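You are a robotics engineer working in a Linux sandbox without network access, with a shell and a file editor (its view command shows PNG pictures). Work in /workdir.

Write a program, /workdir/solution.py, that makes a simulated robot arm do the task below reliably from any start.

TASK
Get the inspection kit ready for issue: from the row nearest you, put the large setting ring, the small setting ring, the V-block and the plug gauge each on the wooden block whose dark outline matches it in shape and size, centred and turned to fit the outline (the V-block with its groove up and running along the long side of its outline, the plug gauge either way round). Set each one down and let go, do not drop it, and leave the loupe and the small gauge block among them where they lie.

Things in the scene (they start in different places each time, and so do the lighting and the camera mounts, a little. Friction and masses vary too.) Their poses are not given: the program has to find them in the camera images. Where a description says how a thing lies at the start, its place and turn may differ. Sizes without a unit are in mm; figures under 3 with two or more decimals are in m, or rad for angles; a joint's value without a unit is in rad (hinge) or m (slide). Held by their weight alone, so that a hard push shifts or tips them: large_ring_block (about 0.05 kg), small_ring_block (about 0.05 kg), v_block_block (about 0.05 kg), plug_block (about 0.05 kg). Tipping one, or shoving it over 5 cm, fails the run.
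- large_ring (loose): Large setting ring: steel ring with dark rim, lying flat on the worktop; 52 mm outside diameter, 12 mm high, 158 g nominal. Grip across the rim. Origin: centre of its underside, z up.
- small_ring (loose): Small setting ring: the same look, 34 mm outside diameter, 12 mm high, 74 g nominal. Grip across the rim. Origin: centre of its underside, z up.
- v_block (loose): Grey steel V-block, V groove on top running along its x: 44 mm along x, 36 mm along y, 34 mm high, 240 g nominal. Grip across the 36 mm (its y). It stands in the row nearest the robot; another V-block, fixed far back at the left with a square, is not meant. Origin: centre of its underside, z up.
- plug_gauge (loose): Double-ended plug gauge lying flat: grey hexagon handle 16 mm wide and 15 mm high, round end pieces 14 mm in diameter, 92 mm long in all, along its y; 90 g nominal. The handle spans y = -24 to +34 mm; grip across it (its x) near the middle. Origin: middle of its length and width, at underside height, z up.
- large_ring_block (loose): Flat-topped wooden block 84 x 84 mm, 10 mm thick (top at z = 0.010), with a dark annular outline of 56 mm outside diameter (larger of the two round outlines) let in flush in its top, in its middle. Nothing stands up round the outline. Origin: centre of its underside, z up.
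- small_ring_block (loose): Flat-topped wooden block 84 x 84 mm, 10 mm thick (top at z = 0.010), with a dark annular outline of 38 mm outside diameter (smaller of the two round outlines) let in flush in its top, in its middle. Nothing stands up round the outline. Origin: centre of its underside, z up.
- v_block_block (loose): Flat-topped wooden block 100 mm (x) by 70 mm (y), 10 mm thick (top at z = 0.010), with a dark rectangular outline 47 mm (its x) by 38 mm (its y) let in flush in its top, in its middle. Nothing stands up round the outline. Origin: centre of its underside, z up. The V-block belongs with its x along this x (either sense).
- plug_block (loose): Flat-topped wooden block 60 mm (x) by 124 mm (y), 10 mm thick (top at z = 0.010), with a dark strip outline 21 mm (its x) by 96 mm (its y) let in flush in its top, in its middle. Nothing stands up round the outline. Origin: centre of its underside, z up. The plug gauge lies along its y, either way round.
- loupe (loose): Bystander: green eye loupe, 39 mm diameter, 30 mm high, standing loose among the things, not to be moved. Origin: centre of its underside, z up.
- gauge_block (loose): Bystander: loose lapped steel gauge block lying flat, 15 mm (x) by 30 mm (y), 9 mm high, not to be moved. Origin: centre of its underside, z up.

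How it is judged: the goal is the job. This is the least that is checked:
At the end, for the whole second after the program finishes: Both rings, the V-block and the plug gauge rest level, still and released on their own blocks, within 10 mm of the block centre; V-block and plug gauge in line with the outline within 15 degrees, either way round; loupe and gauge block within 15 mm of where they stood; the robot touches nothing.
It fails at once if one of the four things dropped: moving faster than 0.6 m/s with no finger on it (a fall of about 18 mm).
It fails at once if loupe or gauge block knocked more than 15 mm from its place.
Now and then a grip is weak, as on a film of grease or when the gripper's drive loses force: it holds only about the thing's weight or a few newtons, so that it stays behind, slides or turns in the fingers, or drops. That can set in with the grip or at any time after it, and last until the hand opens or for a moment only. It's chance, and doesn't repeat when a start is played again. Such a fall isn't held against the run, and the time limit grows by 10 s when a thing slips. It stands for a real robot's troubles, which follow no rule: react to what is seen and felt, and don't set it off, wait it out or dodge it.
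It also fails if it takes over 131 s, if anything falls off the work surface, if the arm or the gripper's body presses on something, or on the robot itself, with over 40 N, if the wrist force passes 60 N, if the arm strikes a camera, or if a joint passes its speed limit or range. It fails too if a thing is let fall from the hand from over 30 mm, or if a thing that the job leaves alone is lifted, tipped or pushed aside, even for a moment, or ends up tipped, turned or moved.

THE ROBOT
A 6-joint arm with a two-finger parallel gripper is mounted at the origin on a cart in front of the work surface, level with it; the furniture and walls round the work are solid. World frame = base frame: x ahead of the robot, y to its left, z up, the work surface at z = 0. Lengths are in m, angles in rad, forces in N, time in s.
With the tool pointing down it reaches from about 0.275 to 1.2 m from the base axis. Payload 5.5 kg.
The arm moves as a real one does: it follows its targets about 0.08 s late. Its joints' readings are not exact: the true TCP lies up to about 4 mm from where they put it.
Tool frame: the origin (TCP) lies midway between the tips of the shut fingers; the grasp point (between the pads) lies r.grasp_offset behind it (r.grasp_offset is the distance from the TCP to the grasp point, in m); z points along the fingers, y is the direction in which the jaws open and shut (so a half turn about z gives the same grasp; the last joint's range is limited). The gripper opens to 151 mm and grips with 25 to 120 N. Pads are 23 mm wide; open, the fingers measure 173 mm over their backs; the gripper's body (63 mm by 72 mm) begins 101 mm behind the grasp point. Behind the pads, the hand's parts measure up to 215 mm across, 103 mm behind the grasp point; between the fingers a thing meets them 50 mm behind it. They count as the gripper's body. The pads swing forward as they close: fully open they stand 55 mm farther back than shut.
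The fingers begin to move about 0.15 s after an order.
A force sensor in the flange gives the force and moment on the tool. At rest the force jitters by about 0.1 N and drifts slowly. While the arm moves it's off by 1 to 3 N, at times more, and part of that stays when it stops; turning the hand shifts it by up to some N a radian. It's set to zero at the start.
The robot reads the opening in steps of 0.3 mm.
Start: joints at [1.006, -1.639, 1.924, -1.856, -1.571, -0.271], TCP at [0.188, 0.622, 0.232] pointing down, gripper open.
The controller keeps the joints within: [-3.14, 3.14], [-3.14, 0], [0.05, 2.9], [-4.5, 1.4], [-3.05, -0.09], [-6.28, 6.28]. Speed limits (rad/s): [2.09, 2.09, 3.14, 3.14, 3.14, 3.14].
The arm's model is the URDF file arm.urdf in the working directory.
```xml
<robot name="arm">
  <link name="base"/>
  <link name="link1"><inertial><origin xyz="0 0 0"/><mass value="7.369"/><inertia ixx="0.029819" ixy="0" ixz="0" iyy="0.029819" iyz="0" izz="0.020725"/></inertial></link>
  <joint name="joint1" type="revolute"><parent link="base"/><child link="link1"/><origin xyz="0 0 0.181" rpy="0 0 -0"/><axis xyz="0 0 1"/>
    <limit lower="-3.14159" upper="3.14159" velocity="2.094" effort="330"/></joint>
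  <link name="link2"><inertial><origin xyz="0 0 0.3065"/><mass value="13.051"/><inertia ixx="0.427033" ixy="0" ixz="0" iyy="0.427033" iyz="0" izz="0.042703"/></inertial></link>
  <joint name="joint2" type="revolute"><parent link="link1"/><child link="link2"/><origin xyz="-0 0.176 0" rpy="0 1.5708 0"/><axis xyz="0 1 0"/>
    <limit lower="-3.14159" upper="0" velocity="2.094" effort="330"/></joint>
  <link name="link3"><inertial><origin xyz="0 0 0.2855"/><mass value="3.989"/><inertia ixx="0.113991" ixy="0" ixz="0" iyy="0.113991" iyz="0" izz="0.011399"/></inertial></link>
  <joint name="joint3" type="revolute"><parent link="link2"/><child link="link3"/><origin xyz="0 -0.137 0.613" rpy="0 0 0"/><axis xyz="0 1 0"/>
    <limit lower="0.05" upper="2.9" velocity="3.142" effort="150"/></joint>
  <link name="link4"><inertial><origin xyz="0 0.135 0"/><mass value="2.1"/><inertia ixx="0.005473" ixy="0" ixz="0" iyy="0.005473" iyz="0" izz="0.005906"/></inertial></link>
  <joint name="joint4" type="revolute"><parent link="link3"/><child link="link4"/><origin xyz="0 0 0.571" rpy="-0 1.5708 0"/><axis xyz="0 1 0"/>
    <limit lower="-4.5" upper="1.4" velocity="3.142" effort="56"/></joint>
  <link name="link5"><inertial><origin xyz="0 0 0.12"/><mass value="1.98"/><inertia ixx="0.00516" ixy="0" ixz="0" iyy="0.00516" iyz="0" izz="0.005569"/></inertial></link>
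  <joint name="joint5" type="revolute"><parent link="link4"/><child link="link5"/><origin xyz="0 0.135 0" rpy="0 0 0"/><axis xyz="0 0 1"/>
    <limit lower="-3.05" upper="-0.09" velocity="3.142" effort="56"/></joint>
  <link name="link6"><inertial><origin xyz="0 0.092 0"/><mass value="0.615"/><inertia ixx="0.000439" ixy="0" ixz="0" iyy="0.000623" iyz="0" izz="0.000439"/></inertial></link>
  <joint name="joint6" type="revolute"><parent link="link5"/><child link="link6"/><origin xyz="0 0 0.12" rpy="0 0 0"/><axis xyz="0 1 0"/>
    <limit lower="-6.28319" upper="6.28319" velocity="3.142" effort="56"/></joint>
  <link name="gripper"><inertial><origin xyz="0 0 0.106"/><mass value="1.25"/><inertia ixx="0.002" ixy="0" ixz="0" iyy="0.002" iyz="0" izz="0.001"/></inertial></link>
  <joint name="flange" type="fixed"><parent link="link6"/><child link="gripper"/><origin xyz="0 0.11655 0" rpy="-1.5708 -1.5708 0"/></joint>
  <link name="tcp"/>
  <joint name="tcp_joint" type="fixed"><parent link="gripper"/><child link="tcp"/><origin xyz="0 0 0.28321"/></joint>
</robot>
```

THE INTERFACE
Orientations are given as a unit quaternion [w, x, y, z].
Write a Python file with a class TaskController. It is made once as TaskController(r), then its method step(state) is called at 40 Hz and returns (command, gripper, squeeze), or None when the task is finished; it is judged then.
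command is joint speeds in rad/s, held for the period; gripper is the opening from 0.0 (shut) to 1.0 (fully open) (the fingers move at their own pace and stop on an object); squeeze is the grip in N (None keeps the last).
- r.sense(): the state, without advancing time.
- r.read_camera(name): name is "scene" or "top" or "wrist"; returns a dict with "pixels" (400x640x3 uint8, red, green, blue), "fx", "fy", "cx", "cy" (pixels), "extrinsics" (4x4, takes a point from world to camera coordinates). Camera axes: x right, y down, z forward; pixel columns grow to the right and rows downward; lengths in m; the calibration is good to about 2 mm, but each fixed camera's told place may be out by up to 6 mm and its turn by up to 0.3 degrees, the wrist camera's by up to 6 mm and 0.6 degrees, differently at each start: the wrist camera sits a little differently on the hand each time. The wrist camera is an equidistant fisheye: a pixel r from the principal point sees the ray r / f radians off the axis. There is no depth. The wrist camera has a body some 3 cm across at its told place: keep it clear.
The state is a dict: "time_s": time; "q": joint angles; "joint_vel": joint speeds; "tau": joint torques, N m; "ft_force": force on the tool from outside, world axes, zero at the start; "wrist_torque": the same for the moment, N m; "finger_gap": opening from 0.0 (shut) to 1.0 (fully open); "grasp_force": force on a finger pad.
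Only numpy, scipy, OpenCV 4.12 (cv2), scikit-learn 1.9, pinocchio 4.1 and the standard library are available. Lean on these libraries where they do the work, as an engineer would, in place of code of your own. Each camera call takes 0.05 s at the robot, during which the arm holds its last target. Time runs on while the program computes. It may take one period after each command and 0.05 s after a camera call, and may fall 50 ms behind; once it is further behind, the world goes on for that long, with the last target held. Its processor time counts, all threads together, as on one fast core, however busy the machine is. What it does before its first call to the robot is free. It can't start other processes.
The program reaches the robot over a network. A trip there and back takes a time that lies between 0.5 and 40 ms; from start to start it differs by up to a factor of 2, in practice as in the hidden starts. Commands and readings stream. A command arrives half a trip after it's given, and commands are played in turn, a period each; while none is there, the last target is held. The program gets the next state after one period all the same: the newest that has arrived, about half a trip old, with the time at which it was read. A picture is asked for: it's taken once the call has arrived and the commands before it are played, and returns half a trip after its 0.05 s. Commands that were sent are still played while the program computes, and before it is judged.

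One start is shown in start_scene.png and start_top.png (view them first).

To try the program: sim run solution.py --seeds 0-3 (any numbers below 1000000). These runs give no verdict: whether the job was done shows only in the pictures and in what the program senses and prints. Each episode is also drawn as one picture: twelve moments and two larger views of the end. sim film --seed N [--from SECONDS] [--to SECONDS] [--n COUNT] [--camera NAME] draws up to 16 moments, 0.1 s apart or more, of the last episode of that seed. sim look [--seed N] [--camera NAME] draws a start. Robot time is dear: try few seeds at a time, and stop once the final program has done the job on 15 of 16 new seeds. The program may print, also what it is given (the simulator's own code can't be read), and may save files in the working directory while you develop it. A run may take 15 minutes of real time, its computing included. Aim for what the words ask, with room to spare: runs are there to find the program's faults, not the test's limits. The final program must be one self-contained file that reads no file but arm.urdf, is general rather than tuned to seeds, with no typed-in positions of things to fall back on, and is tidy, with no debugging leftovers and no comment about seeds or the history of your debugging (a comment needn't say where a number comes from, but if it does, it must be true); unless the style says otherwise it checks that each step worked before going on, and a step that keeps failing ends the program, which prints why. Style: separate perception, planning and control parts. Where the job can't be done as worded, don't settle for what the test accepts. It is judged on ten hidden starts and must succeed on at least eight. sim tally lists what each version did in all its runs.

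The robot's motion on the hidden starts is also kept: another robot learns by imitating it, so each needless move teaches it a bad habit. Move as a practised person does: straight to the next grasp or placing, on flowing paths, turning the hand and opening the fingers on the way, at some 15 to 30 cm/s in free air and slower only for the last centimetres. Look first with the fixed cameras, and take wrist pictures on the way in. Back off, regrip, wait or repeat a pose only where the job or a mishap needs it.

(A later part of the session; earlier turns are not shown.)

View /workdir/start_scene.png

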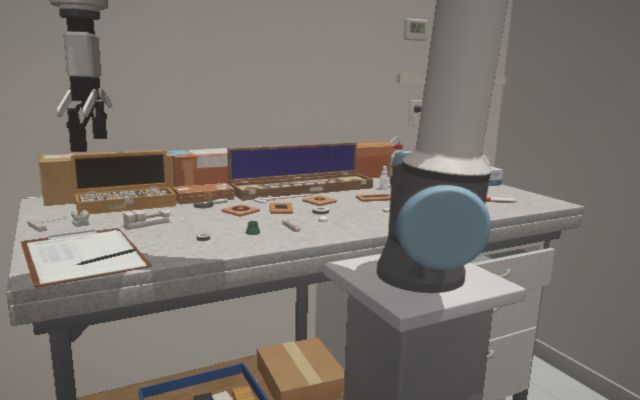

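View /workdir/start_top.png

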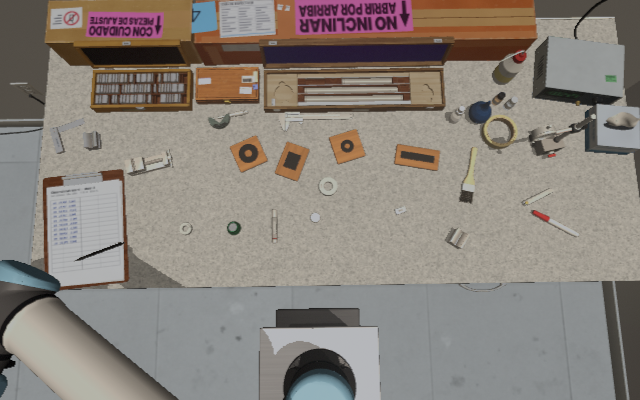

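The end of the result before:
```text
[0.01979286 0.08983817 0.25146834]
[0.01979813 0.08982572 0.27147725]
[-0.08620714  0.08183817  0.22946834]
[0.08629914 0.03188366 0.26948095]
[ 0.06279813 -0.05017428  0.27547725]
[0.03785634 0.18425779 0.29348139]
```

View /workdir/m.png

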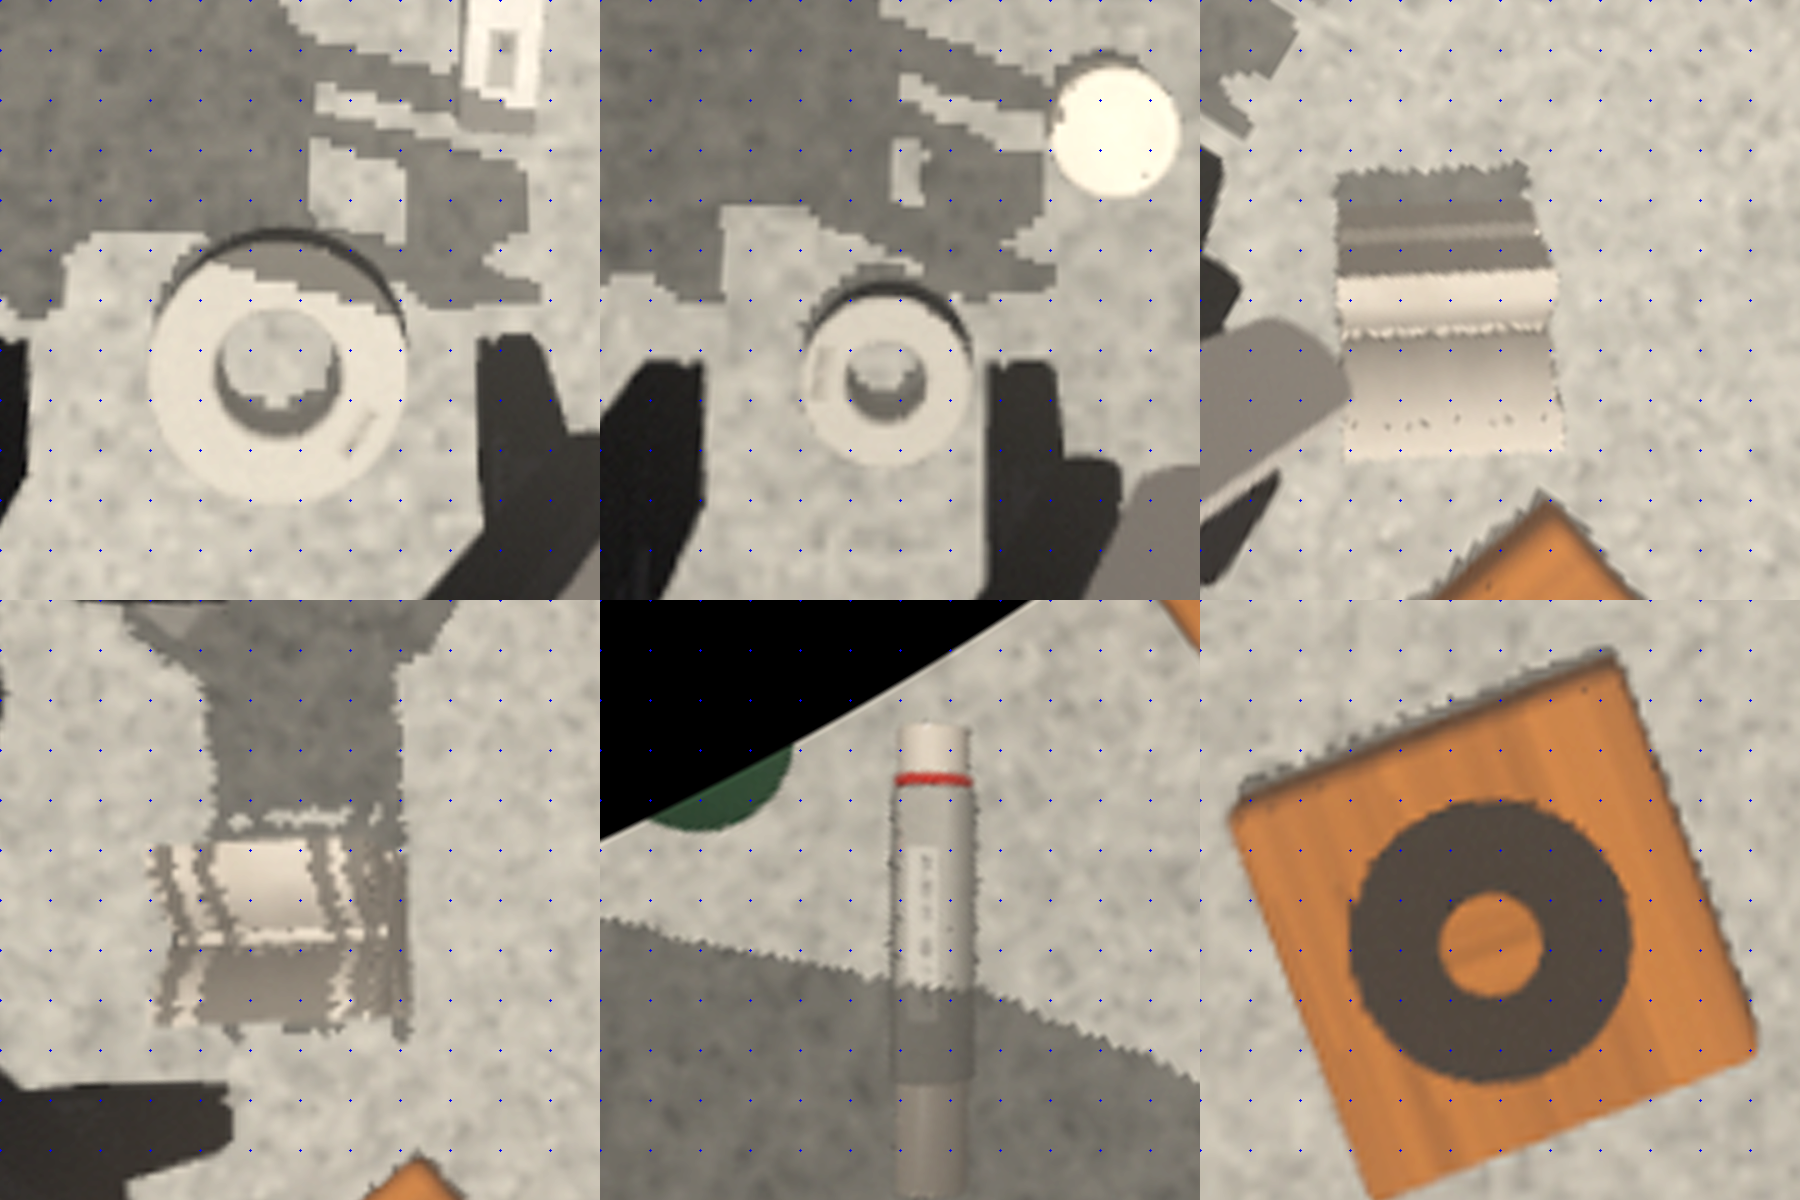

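```bash
cd /workdir; cat > dev/p1_common.py <<'E'
"""Put two setting rings, a V-block and a plug gauge on their outlined wooden blocks.

Perception  matches edge models of the things to the pictures. One Kalman filter holds
            their poses together with the errors of the cameras and the joint readings.
Planning    chooses the order, the hand's turn and the travel heights.
Control     blends strokes into flowing paths, checks each step and recovers from slips.

Lengths are in m and angles in rad. A thing's pose is (x, y, turn); the hand's is
(x, y, z, yaw), pointing down, with yaw the direction in which the jaws move.
"""
import itertools
from dataclasses import dataclass

import cv2
import numpy as np
import pinocchio as pin
from scipy import ndimage

cv2.setNumThreads(1)

# ======================================================================================
# What is known beforehand
# ======================================================================================

MM = 1e-3
PERIOD = 1 / 40
MAX_GAP = 151 * MM
FINGER_LINK = 80 * MM
PAD_HALF_WIDTH = 11.5 * MM
PAD_THICKNESS = 13 * MM
BLOCK_TOP = 10 * MM
LOUPE_RADIUS, LOUPE_HEIGHT = 19.5 * MM, 30 * MM
WORK_AREA = np.array([[0.24, -0.46], [0.72, 0.46]])  # the worktop in front of the robot


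@dataclass(frozen=True)
class Shape:
    """Size of a thing along its own x, y and z, and how it is handled."""
    name: str
    form: str               # "ring", "vee", "plug" or "block"
    size: tuple
    bore: float = 0.0       # ring: inside diameter
    outline: tuple = ()     # block: (diameter,) or (x, y) of the dark outline
    jaw_turn: float = 0.0   # direction of the jaws from the thing's x
    grip_width: float = 0.0
    tip_height: float = 0.0  # of the fingertips above its underside when gripped

    @property
    def height(self):
        return self.size[2]

    @property
    def radius(self):
        return self.size[0] / 2 if self.form == "ring" else np.hypot(*self.size[:2]) / 2


LARGE_RING = Shape("large ring", "ring", (0.052, 0.052, 0.012), bore=0.025,
                   grip_width=0.052, tip_height=0.003)
SMALL_RING = Shape("small ring", "ring", (0.034, 0.034, 0.012), bore=0.016,
                   grip_width=0.034, tip_height=0.003)
V_BLOCK = Shape("V-block", "vee", (0.044, 0.036, 0.034), jaw_turn=np.pi / 2,
                grip_width=0.036, tip_height=0.008)
PLUG = Shape("plug gauge", "plug", (0.016, 0.092, 0.015), grip_width=0.016, tip_height=0.003)
BLOCK_OF = {
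    LARGE_RING: Shape("large ring's block", "block", (0.084, 0.084, BLOCK_TOP), outline=(0.056,)),
    SMALL_RING: Shape("small ring's block", "block", (0.084, 0.084, BLOCK_TOP), outline=(0.038,)),
    V_BLOCK: Shape("V-block's block", "block", (0.100, 0.070, BLOCK_TOP), outline=(0.047, 0.038)),
    PLUG: Shape("plug gauge's block", "block", (0.060, 0.124, BLOCK_TOP), outline=(0.021, 0.096)),
}
ITEMS, BLOCKS = list(BLOCK_OF), list(BLOCK_OF.values())
GROOVE_HALF_WIDTH, GROOVE_DEPTH = 13 * MM, 12.5 * MM


class Failure(Exception):
    """The job cannot go on; the message says why."""


def wrap(angle, period=2 * np.pi):
    return (angle + period / 2) % period - period / 2


def heading(angle):
    return np.array([np.cos(angle), np.sin(angle)])


def transform(frame, points):
    return points @ frame[:3, :3].T + frame[:3, 3]


def frame_of(pose, z=0.0):
    """The frame of a level thing whose underside is at height z."""
    c, s = heading(pose[2])
    return np.array([[c, -s, 0, pose[0]], [s, c, 0, pose[1]], [0, 0, 1, z], [0, 0, 0, 1]])


def hand_frame(hand):
    c, s = heading(hand[3])
    return np.array([[-s, c, 0, hand[0]], [c, s, 0, hand[1]], [0, 0, -1, hand[2]], [0, 0, 0, 1]])


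def hand_pose(frame):
    return np.r_[frame[:3, 3], np.arctan2(frame[1, 1], frame[0, 1])]


def tip_setback(gap):
    """How far behind the TCP the fingertips stand at this opening."""
    return FINGER_LINK - np.sqrt(FINGER_LINK ** 2 - (gap / 2) ** 2)


def box_corners(xs, ys, zs):
    return np.array(list(itertools.product(xs, ys, zs)))


class Arm:
    """Kinematics of the TCP."""

    def __init__(self):
        self.model = pin.buildModelFromUrdf("arm.urdf")
        self.data = self.model.createData()
        self.tcp = self.model.getFrameId("tcp")

    def forward(self, q):
        pin.framesForwardKinematics(self.model, self.data, q)
        return self.data.oMf[self.tcp].homogeneous.copy()

    def jacobian(self, q):
        """Twist in the tool frame per joint motion."""
        return pin.computeFrameJacobian(self.model, self.data, q, self.tcp, pin.LOCAL).copy()

    def inverse(self, frame, q):
        for _ in range(30):
            error = pin.log6(np.linalg.inv(self.forward(q)) @ frame).vector
            if np.abs(error).max() < 1e-7:
                return q
            step = np.linalg.lstsq(self.jacobian(q), error, rcond=None)[0]
            q = q + step / max(1.0, np.abs(step).max() / 0.4)
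        raise Failure(f"the arm cannot reach {np.round(frame[:3, 3], 3)}")


E
cat > dev/p2_percep.py <<'E'
# ======================================================================================
# Perception
# ======================================================================================

# Cues an edge can show: any step in brightness, or brighter, warmer or more like wood
# on its inner side.
STEP, BRIGHTER, WARMER, WOODEN = np.eye(4)


@dataclass
class Edges:
    """Points on a thing's edges, in its own frame."""
    points: np.ndarray
    tangents: np.ndarray  # the inner side is on their left, as the camera sees them
    cues: np.ndarray

    @staticmethod
    def join(parts):
        return Edges(*(np.vstack(a) for a in zip(*((e.points, e.tangents, e.cues) for e in parts))))

    def __getitem__(self, keep):
        return Edges(self.points[keep], self.tangents[keep], self.cues[keep])


def line_edges(start, end, cue, spacing=3 * MM):
    start, along = np.array(start), np.subtract(end, start)
    length = np.linalg.norm(along)
    n = max(2, round(length / spacing))
    share = (np.arange(n)[:, None] + 1) / (n + 1)
    return Edges(start + share * along, np.tile(along / length, (n, 1)), np.tile(cue, (n, 1)))


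def circle_edges(radius, z, cue, hole=False):
    angle = np.linspace(0, 2 * np.pi, round(2 * np.pi * radius / (3 * MM)), endpoint=False)
    c, s = heading(angle)
    return Edges(np.c_[radius * c, radius * s, z + 0 * c],
                 np.c_[-s, c, 0 * c] * (-1 if hole else 1), np.tile(cue, (len(c), 1)))


def loop_edges(corners, cue, spacing=3 * MM):
    return [line_edges(a, b, cue, spacing) for a, b in zip(corners, np.roll(corners, -1, axis=0))]


def rectangle(size, z):
    return np.array([[1, -1, 1], [1, 1, 1], [-1, 1, 1], [-1, -1, 1]]) * [size[0] / 2, size[1] / 2, z]


def box_silhouette(size, eye, cue, spacing=3 * MM):
    """Edges of a box's silhouette, and the top edges of the sides that face the eye."""
    top, bottom = rectangle(size, size[2]), rectangle(size, 0)
    facing = [eye[0] > size[0] / 2, eye[1] > size[1] / 2, eye[0] < -size[0] / 2, eye[1] < -size[1] / 2]
    return [(bottom if facing[i] else top)[[i, (i + 1) % 4]] for i in range(4)], facing


def ring_edges(shape, eye):
    face = 0.4 * STEP + 0.6 * BRIGHTER + 0.2 * WARMER
    foot = circle_edges(shape.radius, 0, 0.3 * STEP - 0.5 * BRIGHTER)
    foot = foot[foot.points[:, :2] @ eye[:2] / shape.radius > 0.2 * eye[2]]
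    return [circle_edges(shape.radius, shape.height, face),
            circle_edges(shape.bore / 2, shape.height, face, hole=True), foot]


def vee_edges(shape, eye):
    (x, y, _), h, g = np.divide(shape.size, 2), shape.height, GROOVE_HALF_WIDTH
    contour, crease, parts = 0.3 * STEP + WARMER, 0.6 * STEP, []
    for side in (1, -1):
        profile = side * np.array([[x, -y, 0], [x, -g, 0], [x, 0, 0], [x, g, 0], [x, y, 0]])
        if side * eye[0] > x:
            parts.append(line_edges(profile[0], profile[-1], contour))
        else:
            profile[:, 2] = h, h, h - GROOVE_DEPTH, h, h
            parts += [line_edges(a, b, contour) for a, b in zip(profile, profile[1:])]
        z = 0 if side * eye[1] > y else h
        parts.append(line_edges((side * x, side * y, z), (-side * x, side * y, z), contour))
        if z == 0:
            parts.append(line_edges((x, side * y, h), (-x, side * y, h), crease, 6 * MM))
        parts.append(line_edges((x, side * g, h), (-x, side * g, h), crease, 6 * MM))
    return parts + [line_edges((x, 0, h - GROOVE_DEPTH), (-x, 0, h - GROOVE_DEPTH), crease)]


def plug_edges(shape, eye):
    radius, y = shape.height / 2, shape.size[1] / 2
    centre, along = np.array([0, 0, radius]), np.array([0, y, 0])
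    up = (eye - centre) * [1, 0, 1]
    up *= radius / np.linalg.norm(up)
    across = np.array([up[2], 0, -up[0]])
    parts = []
    for side in (1, -1):
        flank = centre + side * across
        parts.append(line_edges(flank - side * along, flank + side * along, 0.6 * STEP + 0.6 * WARMER))
        rim = centre + side * along + (-0.8 if side * eye[1] > y else 0.8) * up
        parts.append(line_edges(rim + 0.7 * side * across, rim - 0.7 * side * across,
                                0.3 * STEP + WARMER, 1.2 * MM))
    return parts


def block_edges(shape, eye):
    if len(shape.outline) == 1:
        parts = [circle_edges(shape.outline[0] / 2, BLOCK_TOP, WOODEN, hole=True)]
    else:
        parts = loop_edges(rectangle(shape.outline, BLOCK_TOP)[::-1], WOODEN)
    corners = rectangle(shape.size, BLOCK_TOP)
    for a, b in zip(corners, np.roll(corners, -1, axis=0)):
        outward = np.array([b[1] - a[1], a[0] - b[0], 0])
        if outward @ (eye - a) < 0.1 * eye[2] * np.linalg.norm(outward):  # the side face is unseen
            parts.append(line_edges(a, b, 0.6 * WOODEN, 6 * MM))
    return parts


def model_edges(shape, frame, eye):
    """The edges that a thing at this frame shows to a camera at the point eye."""
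    build = {"ring": ring_edges, "vee": vee_edges, "plug": plug_edges, "block": block_edges}
    return Edges.join(build[shape.form](shape, transform(np.linalg.inv(frame), eye)))


def hull_points(shape, margin):
    if shape.form == "ring":
        return np.vstack([circle_edges(shape.radius + margin, z, STEP).points for z in (0, shape.height)])
    return np.vstack([rectangle(np.add(shape.size, 2 * margin), z) for z in (0, shape.height)])


class Picture:
    """A camera picture. Its frame is the told one until the filter corrects it."""

    def __init__(self, shot, fisheye):
        self.rgb = np.ascontiguousarray(shot["pixels"])
        self.focal = np.array([shot["fx"], shot["fy"]])
        self.centre = np.array([shot["cx"], shot["cy"]])
        self.fisheye = fisheye
        self.told = np.linalg.inv(shot["extrinsics"])
        self.frame = self.told
        self.hand = self.joint_twists = None  # wrist pictures: the tool as the joints tell it
        self.blocked = np.zeros(self.rgb.shape[:2], np.uint8)

    @property
    def eye(self):
        return self.frame[:3, 3]

    def pixels_of(self, local):
        """Pixels of points given in the camera's frame."""
        if not self.fisheye:
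            return local[..., :2] / local[..., 2:] * self.focal + self.centre
        off_axis = np.maximum(np.hypot(local[..., :1], local[..., 1:2]), 1e-9)
        return local[..., :2] * (np.arctan2(off_axis, local[..., 2:]) / off_axis) * self.focal + self.centre

    def project(self, points):
        return self.pixels_of(transform(np.linalg.inv(self.frame), points))

    def with_hull(self, mask, points):
        cv2.fillConvexPoly(mask, cv2.convexHull(np.round(self.project(points)).astype(np.int32)), 255)
        return mask

    def block_hand(self, tool, gap):
        """Mark the pixels that the hand covers."""
        tip, half = -tip_setback(gap), gap / 2
        for side in (1, -1):
            pad = box_corners((-0.013, 0.013), side * np.array([half - 0.0015, half + 0.016]),
                              (tip + 0.002, tip - 0.040))
            knuckle = box_corners((-0.018, 0.018), side * np.array([half + 0.004, half + 0.048]),
                                  (tip - 0.030, tip - 0.060))
            root = box_corners((-0.018, 0.022), side * np.array([0.002, 0.045]), (-0.125,))
            self.with_hull(self.blocked, transform(tool, pad))
            self.with_hull(self.blocked, transform(tool, np.vstack([knuckle, root])))
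        self.with_hull(self.blocked, transform(tool, box_corners(
            (-0.02, 0.022), (-0.05, 0.05), (-0.112, -0.2))))


class Patch:
    """Part of a picture, resampled on a level plane, with the edge cues found in it.

    Cells are indexed [x, y] from the corner low.
    """

    def __init__(self, picture, low, high, z, covered=()):
        self.picture, self.low, self.z = picture, np.array(low), z
        middle = np.r_[(self.low + high) / 2, z]
        self.pixel = np.linalg.norm(picture.eye - middle) / picture.focal[0]
        self.cell = max(self.pixel / 2, 1 * MM)
        nx, ny = (np.ceil((high - self.low) / self.cell / 4).astype(int) + 1) * 4
        coarse = np.moveaxis(np.mgrid[1.5:nx:4, 1.5:ny:4], 0, -1)
        pixels = picture.project(self.world(coarse)).astype(np.float32)
        pixels = cv2.resize(pixels, (ny, nx), interpolation=cv2.INTER_LINEAR)
        blocked = picture.blocked.copy()
        for points in covered:
            picture.with_hull(blocked, points)
        self.seen = cv2.remap(blocked, pixels, None, cv2.INTER_NEAREST, borderValue=255) == 0
        self.rgb = cv2.remap(picture.rgb, pixels, None, cv2.INTER_LINEAR).astype(np.float32)

        red, green, blue = cv2.split(self.rgb)
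        self.brightness = np.log(blue + 10)  # wood and its dark outlines look alike in blue
        self.wood = (red - blue) / (red + blue + 20) > 0.2
        self.warmth = (red - 0.6 * green - 0.4 * blue) / (green + 20)
        coloured = cv2.dilate((self.wood | (green < 45)).astype(np.uint8), np.ones((3, 3)),
                              iterations=round(2 * self.pixel / self.cell))
        self.plain = self.seen & (coloured == 0)
        bx, by = self.slope(self.brightness, 0.6, 0.05, self.seen)
        self.cues = cv2.merge([bx * bx - by * by, 2 * bx * by, bx, by,
                               *self.slope(self.warmth, 1.0, 0.006, self.plain),
                               *self.slope(red - blue, 0.6, 20.0, self.seen)])

    def slope(self, image, blur, typical, valid):
        """Gradient per camera pixel, levelling off towards 1 above a typical size."""
        zoom = self.pixel / self.cell
        image = cv2.GaussianBlur(image, (0, 0), blur * zoom)
        gx, gy = (cv2.Sobel(image, cv2.CV_32F, *order, scale=zoom / 8) for order in ((0, 1), (1, 0)))
        gain = valid / np.sqrt(gx * gx + gy * gy + np.float32(typical ** 2))
        return gx * gain, gy * gain

    def world(self, cells):
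        return np.concatenate([self.low + cells * self.cell, np.full_like(cells[..., :1], self.z)], -1)

    def cells(self, points):
        """The cells in which the camera sees these world points."""
        eye = self.picture.eye
        flat = eye[:2] + (points[:, :2] - eye[:2]) * (eye[2] - self.z) / (eye[2] - points[:, 2:])
        return (flat - self.low) / self.cell

    def lay(self, edges, frame):
        """Cells, outward normals and cue weights of the edges of a thing at this frame."""
        points = transform(frame, edges.points)
        at = self.cells(points)
        along = self.cells(points + MM * edges.tangents @ frame[:3, :3].T) - at
        along /= np.linalg.norm(along, axis=1, keepdims=True)
        nx, ny = along[:, 1], -along[:, 0]
        basis = np.c_[nx * nx - ny * ny, 2 * nx * ny, -nx, -ny, -nx, -ny, -nx, -ny]
        return at, np.c_[nx, ny], (np.repeat(edges.cues, 2, axis=1) * basis).astype(np.float32)

    def sample(self, image, cells):
        cells = np.ascontiguousarray(cells[..., ::-1], np.float32)
        return cv2.remap(image, cells, None, cv2.INTER_LINEAR)

    def scores(self, edges, frame, reach):
        """Edge evidence for every shift of the thing by up to reach = (x, y) cells."""
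        at, _, weights = self.lay(edges, frame)
        corners = np.round(at).astype(int) - reach
        span = 2 * np.array(reach) + 1
        inside = np.all((corners >= 0) & (corners + span <= self.seen.shape), axis=1)
        total = np.zeros(span, np.float32)
        for (i, j), weight in zip(corners[inside], weights[inside]):
            total += self.cues[i:i + span[0], j:j + span[1]] @ weight
        return total / np.abs(edges.cues).sum()


@dataclass
class Sighting:
    """A thing matched to a picture: its pose, and which pixels its edges were found at."""
    shape: Shape
    pose: np.ndarray
    score: float    # mean evidence on the edges in view, at most 1
    in_view: float  # share of the edges in view
    points: np.ndarray
    pixels: np.ndarray
    normals: np.ndarray
    weights: np.ndarray

    @property
    def merit(self):
        return self.score * np.sqrt(self.in_view)


def refine(patch, shape, pose, z):
    """Pull a nearly right pose onto the edges in the patch."""
    pose = np.array(pose, float)
    edges = model_edges(shape, frame_of(pose, z), patch.picture.eye)
    zoom = patch.pixel / patch.cell
    offsets = np.linspace(-2, 2, 17) * zoom
    seen = patch.seen.astype(np.float32)
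    for tolerance in (1.2, 0.8, 0.6, 0.6):
        at, normals, weights = patch.lay(edges, frame_of(pose, z))
        probes = at[:, None] + offsets[:, None] * normals[:, None]
        evidence = np.einsum("nkc,nc->nk", np.dstack(
            [patch.sample(np.ascontiguousarray(patch.cues[..., c:c + 4]), probes) for c in (0, 4)]), weights)
        visible = patch.sample(seen, probes[:, 4:-4]).min(axis=1) > 0.99
        strength = np.maximum(evidence, 0) * visible[:, None]
        peak = strength.max(axis=1)
        crest = np.maximum(strength - 0.7 * peak[:, None], 0) + 1e-9
        miss = crest @ offsets / crest.sum(axis=1)
        trust = peak / (1 + (miss / (tolerance * zoom)) ** 2) ** 2
        arm = (transform(frame_of(pose), edges.points)[:, :2] - pose[:2]) / patch.cell
        lever = (normals[:, 1] * arm[:, 0] - normals[:, 0] * arm[:, 1]) * (shape.form != "ring")
        rows = np.c_[normals, lever]
        move = np.linalg.solve(rows.T * trust @ rows + 0.1 * np.eye(3), rows.T @ (trust * miss))
        pose += move * [patch.cell, patch.cell, 1]
    found = at + miss[:, None] * normals
    pixels = patch.picture.project(patch.world(found))
    along = patch.picture.project(patch.world(found + normals[:, ::-1] * [1, -1])) - pixels
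    across = along[:, ::-1] * [1, -1] / np.linalg.norm(along, axis=1, keepdims=True)
    worth = np.abs(edges.cues).sum(axis=1)
    score = evidence[visible, len(offsets) // 2].sum() / max(worth[visible].sum(), 1e-9)
    return Sighting(shape, pose, score, worth[visible].sum() / worth.sum(),
                    edges.points, pixels, across, trust)


def match(picture, shape, pose, z, reach, swing, covered=()):
    """Best match of a thing within reach of a place and swing of a turn."""
    margin = reach + shape.radius + 0.012
    plane = z + (BLOCK_TOP if shape.form == "block" else 0.7 * shape.height)
    patch = Patch(picture, pose[:2] - margin, pose[:2] + margin, plane, covered)
    cells = int(np.ceil(reach / patch.cell))
    pitch = 1.5 * patch.pixel / shape.radius
    count = 0 if shape.form == "ring" else round(swing / pitch)
    best, start = -np.inf, pose
    for turn in pose[2] + pitch * np.arange(-count, count + 1):
        frame = frame_of((*pose[:2], turn), z)
        scores = patch.scores(model_edges(shape, frame, picture.eye), frame, (cells, cells))
        if scores.max() > best:
            shift = np.subtract(np.unravel_index(scores.argmax(), scores.shape), cells) * patch.cell
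            best, start = scores.max(), (*(pose[:2] + shift), turn)
    return refine(patch, shape, start, z)


def peaks(image, count, apart):
    """Cells of the highest local maxima, best first."""
    cells = np.argwhere(image == ndimage.maximum_filter(image, int(apart)))
    return cells[np.argsort(-image[tuple(cells.T)])[:count]].astype(float)


def likely_places(patch, shape, count):
    """Where in a wide patch an item may be: rings by their circles, the others by their tint."""
    if shape.form == "ring":
        half = np.subtract(patch.seen.shape, 1) // 2
        frame = frame_of((*patch.world(half.astype(float))[:2], 0), patch.z - shape.height)
        reach = half - int(shape.radius / patch.cell) - 2
        circles = Edges.join(ring_edges(shape, np.array([0, 0, 1]))[:2])
        cells = peaks(patch.scores(circles, frame, reach), count, 0.02 / patch.cell) + half - reach
    else:
        def blurred(image, width):
            return cv2.blur(image.astype(np.float32), (round(width / patch.cell),) * 2)
        ground = blurred(patch.warmth * patch.plain, 0.12) / (blurred(patch.plain, 0.12) + 1e-6)
        tint = blurred(np.clip(patch.warmth - ground, -0.03, 0.03) * patch.plain, max(shape.size))
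        tint = blurred(tint, 0.5 * max(shape.size))
        cells = peaks(tint, count, 0.03 / patch.cell)
    return patch.world(cells)[:, :2]


def find_blocks(patch):
    """Sightings of the wooden blocks in a wide patch, by the sizes of block and outline."""
    found = {}
    contours, tree = cv2.findContours(patch.wood.astype(np.uint8), cv2.RETR_CCOMP, cv2.CHAIN_APPROX_NONE)
    for hole, (_, _, _, parent) in zip(contours, tree[0] if contours else ()):
        if parent < 0 or cv2.contourArea(hole) * patch.cell ** 2 < 500 * MM ** 2:
            continue
        (j, i), sides, _ = cv2.minAreaRect(hole)
        a, b, c, _ = cv2.boxPoints(cv2.minAreaRect(contours[parent]))[:, ::-1]
        long_side = max(b - a, c - b, key=np.linalg.norm)
        for shape in BLOCKS:
            outline = np.sort(np.resize(shape.outline, 2))
            if np.abs(np.sort(sides) * patch.cell - outline).max() > 8 * MM:
                continue
            turn = np.arctan2(long_side[1], long_side[0]) + np.pi / 2 * (shape.size[1] > shape.size[0])
            pose = np.r_[patch.world(np.array([i, j]))[:2], turn]
            sighting = match(patch.picture, shape, pose, 0, 3 * MM, 0.1)
            if shape not in found or sighting.merit > found[shape].merit:
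                found[shape] = sighting
    return found


E
cat > dev/t_top.py <<'E'
import pickle,glob,time,sys
exec(open('dev/p1_common.py').read()+open('dev/p2_percep.py').read())
np.set_printoptions(precision=3,suppress=True,linewidth=170)
ims=[]
for f in sorted(glob.glob('data/start*')):
    d=pickle.load(open(f,'rb')); t=time.process_time()
    pic=Picture(d['top'],False); P=Patch(pic,*WORK_AREA,0.012); bl=find_blocks(P); t1=time.process_time()-t
    out=f'{f[11:20]} '+' '.join(f'{s.score:.2f}' for s in bl.values())
    im=cv2.resize(pic.rgb[...,::-1],None,fx=3,fy=3,interpolation=cv2.INTER_CUBIC)
    S=list(bl.values())
    for sh in ITEMS:
        c=[match(pic,sh,np.r_[p,0],0,0.003 if sh.form=='ring' else 0.012,np.pi/2) for p in likely_places(P,sh,4)]
        i=int(np.argmax([s.merit for s in c])); b=c[i]; S.append(b)
        o=max([s.merit for s in c if np.linalg.norm(s.pose[:2]-b.pose[:2])>.01])
        out+=f' | {sh.name[:5]} #{i} {b.merit:.2f}/{o:.2f}'
    print(out,f'{t1:.2f} {time.process_time()-t:.2f}')
    for s in S:
        for u in pic.project(transform(frame_of(s.pose),s.points)): im[int(u[1]*3+1.5),int(u[0]*3+1.5)]=(255,0,0)
    ims.append(im[380:840,450:1450])
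for k in range(0,len(ims)-7,8): cv2.imwrite(f'm{k//8}.png',np.vstack([np.hstack(ims[i:i+2]) for i in range(k,k+8,2)]))
E
python3 dev/t_top.py
```

View /workdir/m0.png

```text
01.pkl 0.86 0.85 0.87 0.86 | large #0 0.68/0.23 | small #0 0.65/0.29 | V-blo #0 0.60/0.42 | plug  #1 0.56/0.39 0.22 0.87
101242729 0.85 0.86 0.85 0.86 | large #0 0.66/0.25 | small #0 0.67/0.27 | V-blo #0 0.69/0.40 | plug  #0 0.35/0.27 0.35 0.88
101769187 0.88 0.88 0.88 0.87 | large #0 0.67/0.23 | small #0 0.61/0.34 | V-blo #1 0.60/0.49 | plug  #0 0.39/0.12 0.10 0.61
102257843 0.89 0.89 0.89 0.89 | large #0 0.68/0.26 | small #0 0.56/0.24 | V-blo #0 0.63/0.46 | plug  #0 0.38/0.17 0.07 0.67
102268309 0.87 0.86 0.87 0.87 | large #0 0.68/0.26 | small #0 0.62/0.30 | V-blo #0 0.69/0.42 | plug  #1 0.34/0.23 0.19 0.83
102536367 0.86 0.85 0.86 0.87 | large #0 0.68/0.22 | small #0 0.73/0.37 | V-blo #1 0.66/0.44 | plug  #0 0.35/0.28 0.18 0.53
102569117 0.86 0.85 0.86 0.86 | large #0 0.69/0.26 | small #0 0.73/0.33 | V-blo #0 0.65/0.39 | plug  #1 0.37/0.26 0.12 0.53
102737208 0.87 0.88 0.88 0.88 | large #0 0.46/0.18 | small #0 0.47/0.26 | V-blo #1 0.29/0.29 | plug  #1 0.15/0.15 0.15 0.50
103701291 0.88 0.88 0.88 0.87 | large #0 0.49/0.17 | small #0 0.54/0.27 | V-blo #0 0.61/0.20 | plug  #1 0.14/0.14 0.18 0.70
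104113635 0.85 0.84 0.84 0.85 | large #0 0.78/0.25 | small #0 0.73/0.32 | V-blo #0 0.66/0.38 | plug  #0 0.29/0.28 0.05 0.36
104366562 0.84 0.85 0.85 0.84 | large #0 0.53/0.19 | small #0 0.50/0.24 | V-blo #2 0.38/0.27 | plug  #2 0.17/0.14 0.10 0.46
107227358 0.85 0.85 0.86 0.85 | large #0 0.55/0.21 | small #0 0.64/0.36 | V-blo #0 0.64/0.39 | plug  #2 0.33/0.22 0.10 0.46
107569224 0.86 0.87 0.85 0.85 | large #0 0.67/0.18 | small #0 0.57/0.32 | V-blo #0 0.59/0.37 | plug  #0 0.32/0.21 0.18 0.56
91644499. 0.84 0.85 0.84 0.85 | large #0 0.72/0.27 | small #0 0.63/0.29 | V-blo #0 0.69/0.42 | plug  #0 0.37/0.14 0.37 0.69
92400391. 0.83 0.83 0.83 0.83 | large #0 0.58/0.19 | small #0 0.56/0.28 | V-blo #2 0.53/0.44 | plug  #0 0.37/0.19 0.13 0.57
92788708. 0.79 0.79 0.79 0.80 | large #0 0.66/0.25 | small #0 0.71/0.29 | V-blo #0 0.54/0.43 | plug  #0 0.15/0.14 0.16 0.51
98993349. 0.87 0.87 0.87 0.86 | large #0 0.45/0.18 | small #0 0.41/0.31 | V-blo #1 0.27/0.22 | plug  #1 0.13/0.12 0.14 0.49
```

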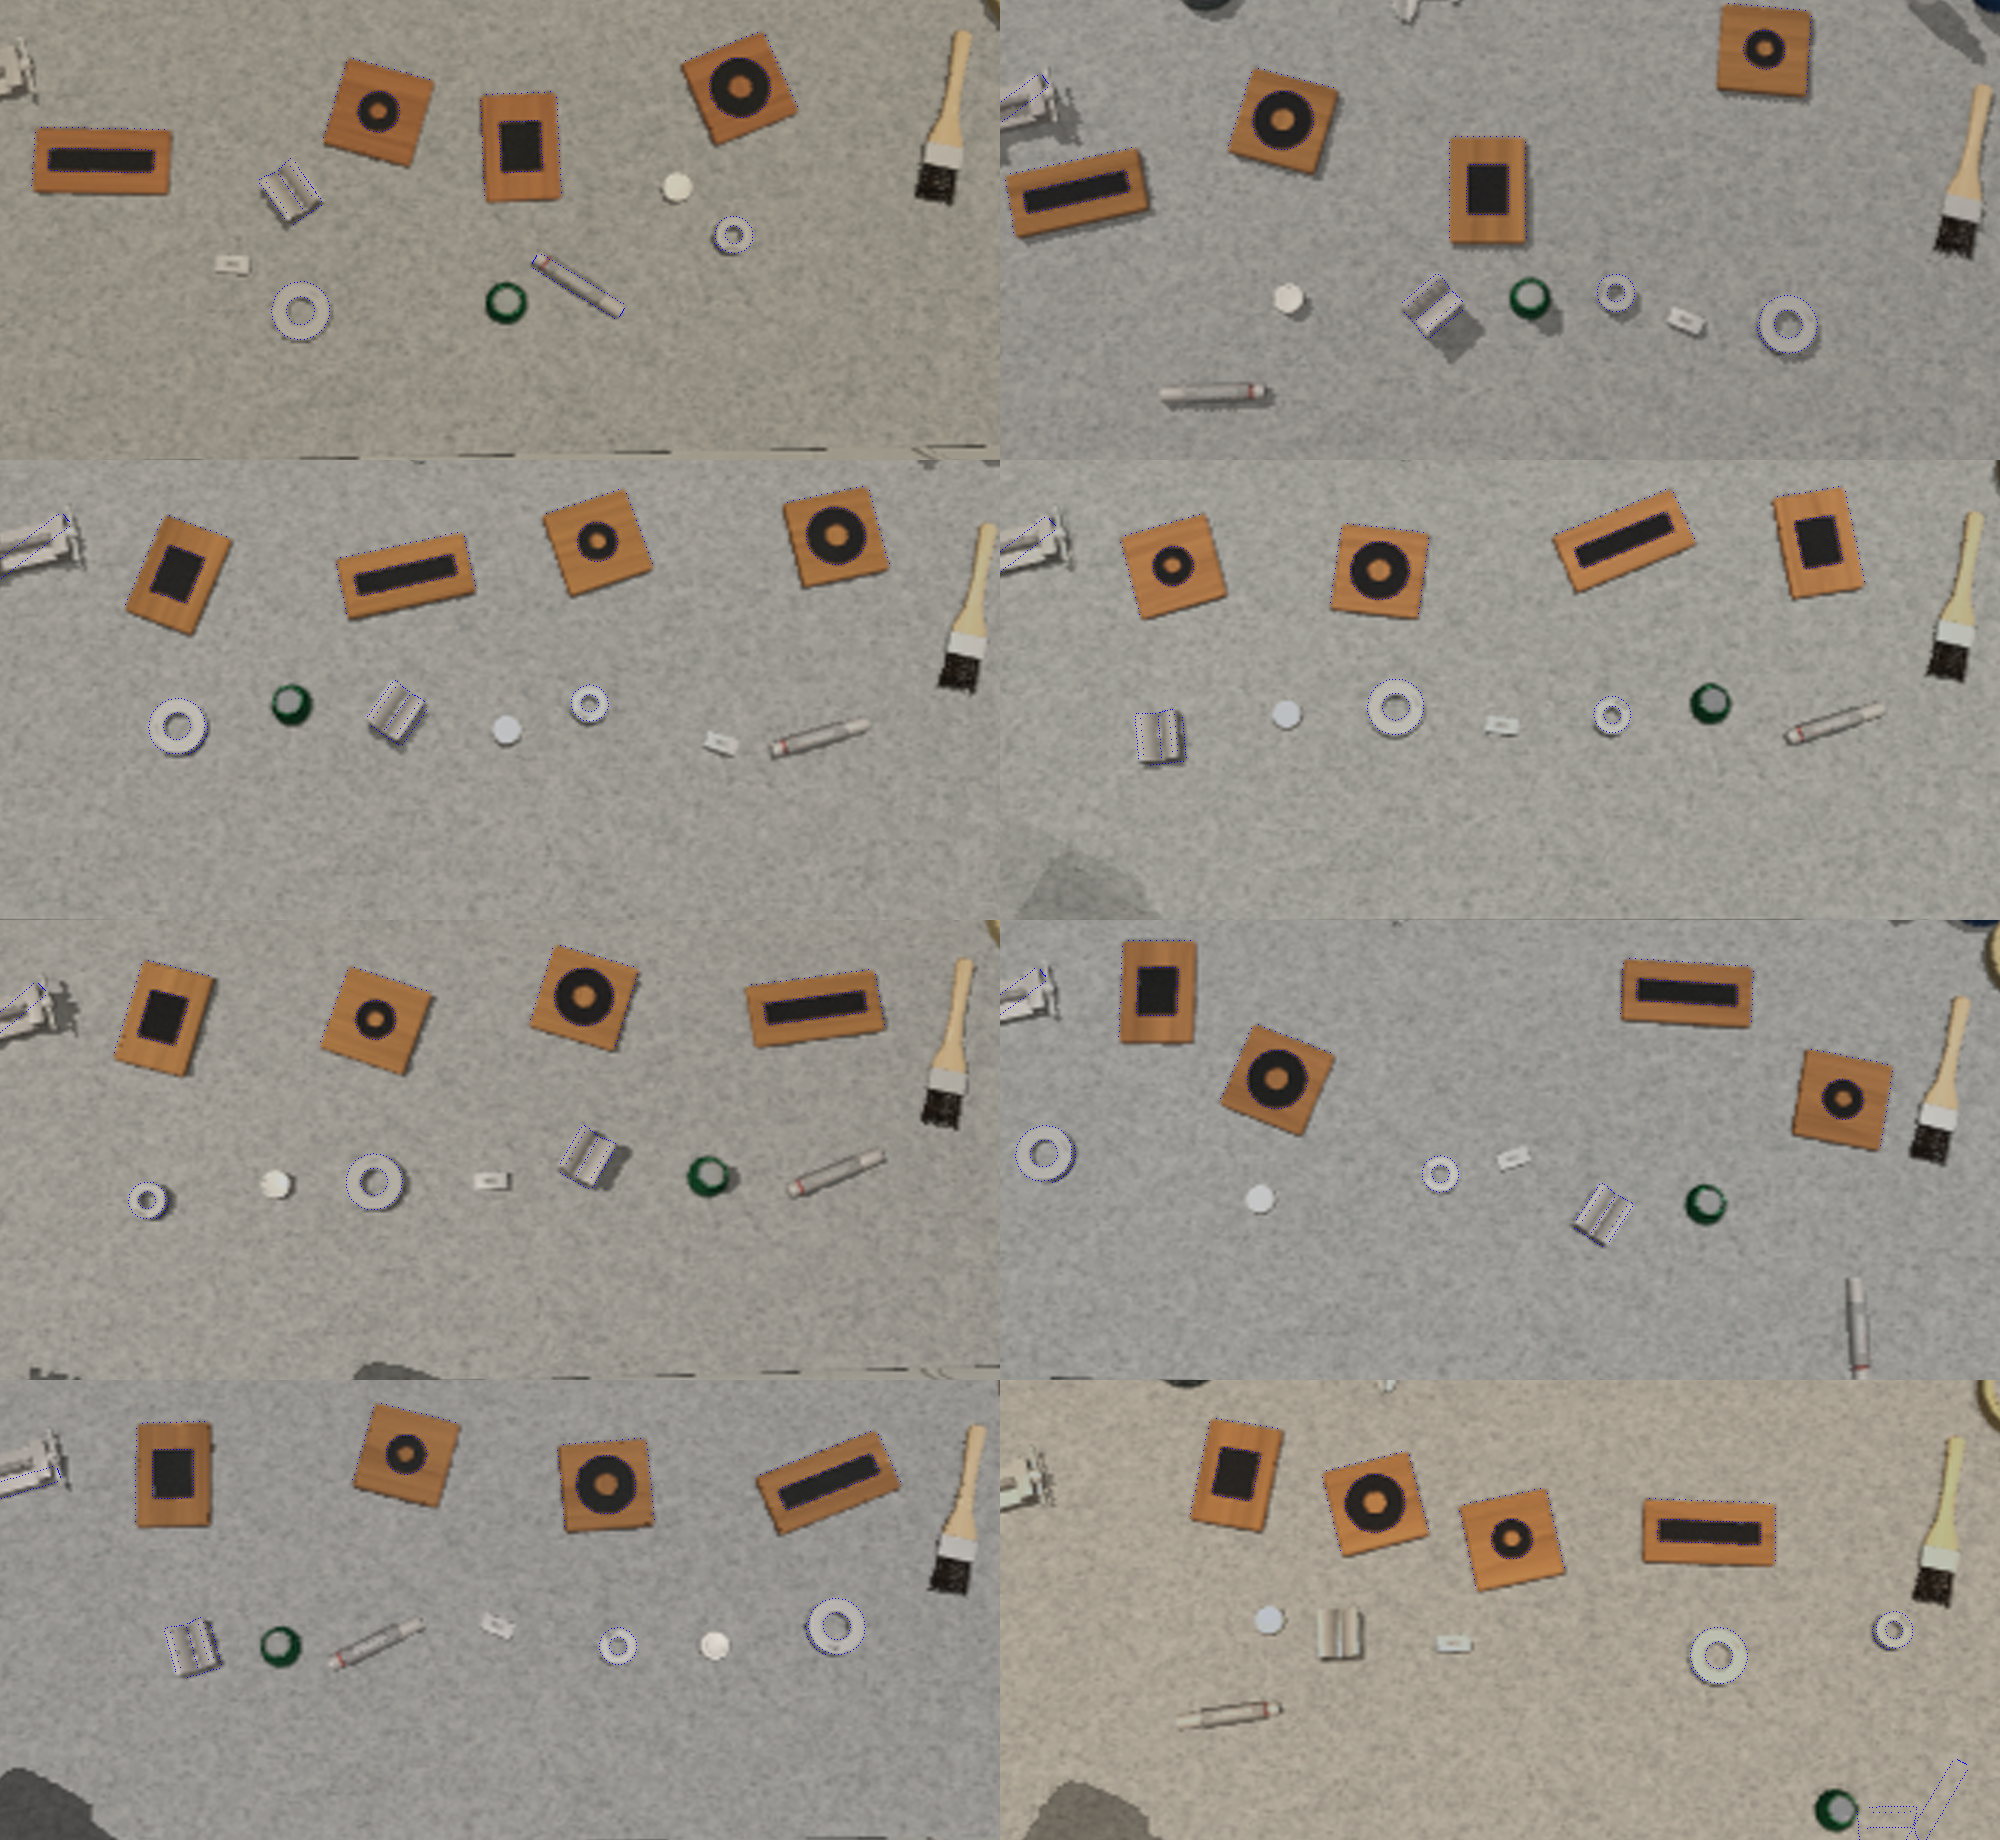

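```bash
cd /workdir; python3 - <<'E'
import pickle,cv2,glob,numpy as np
def chroma(p,k=2000):
    l=np.log(p.astype(np.float32)+4); c=np.dstack([l[...,0]-l[...,1],l[...,2]-l[...,1]]); c-=np.median(c.reshape(-1,2),0)
    return np.clip(np.dstack([c[...,1],-c.sum(2)/2,c[...,0]])*k+128,0,255).astype(np.uint8)
rows=[]
for k in '102737208 103701291 104366562 92788708 98993349 92400391'.split():
    p=pickle.load(open(f'data/start_{k}.pkl','rb'))['top']['pixels'][165:265,160:490]
    rows.append(cv2.resize(np.hstack([p[...,::-1],chroma(p)]),None,fx=3,fy=3,interpolation=cv2.INTER_NEAREST))
cv2.imwrite('m.png',np.vstack(rows))
E
```

View /workdir/m.png

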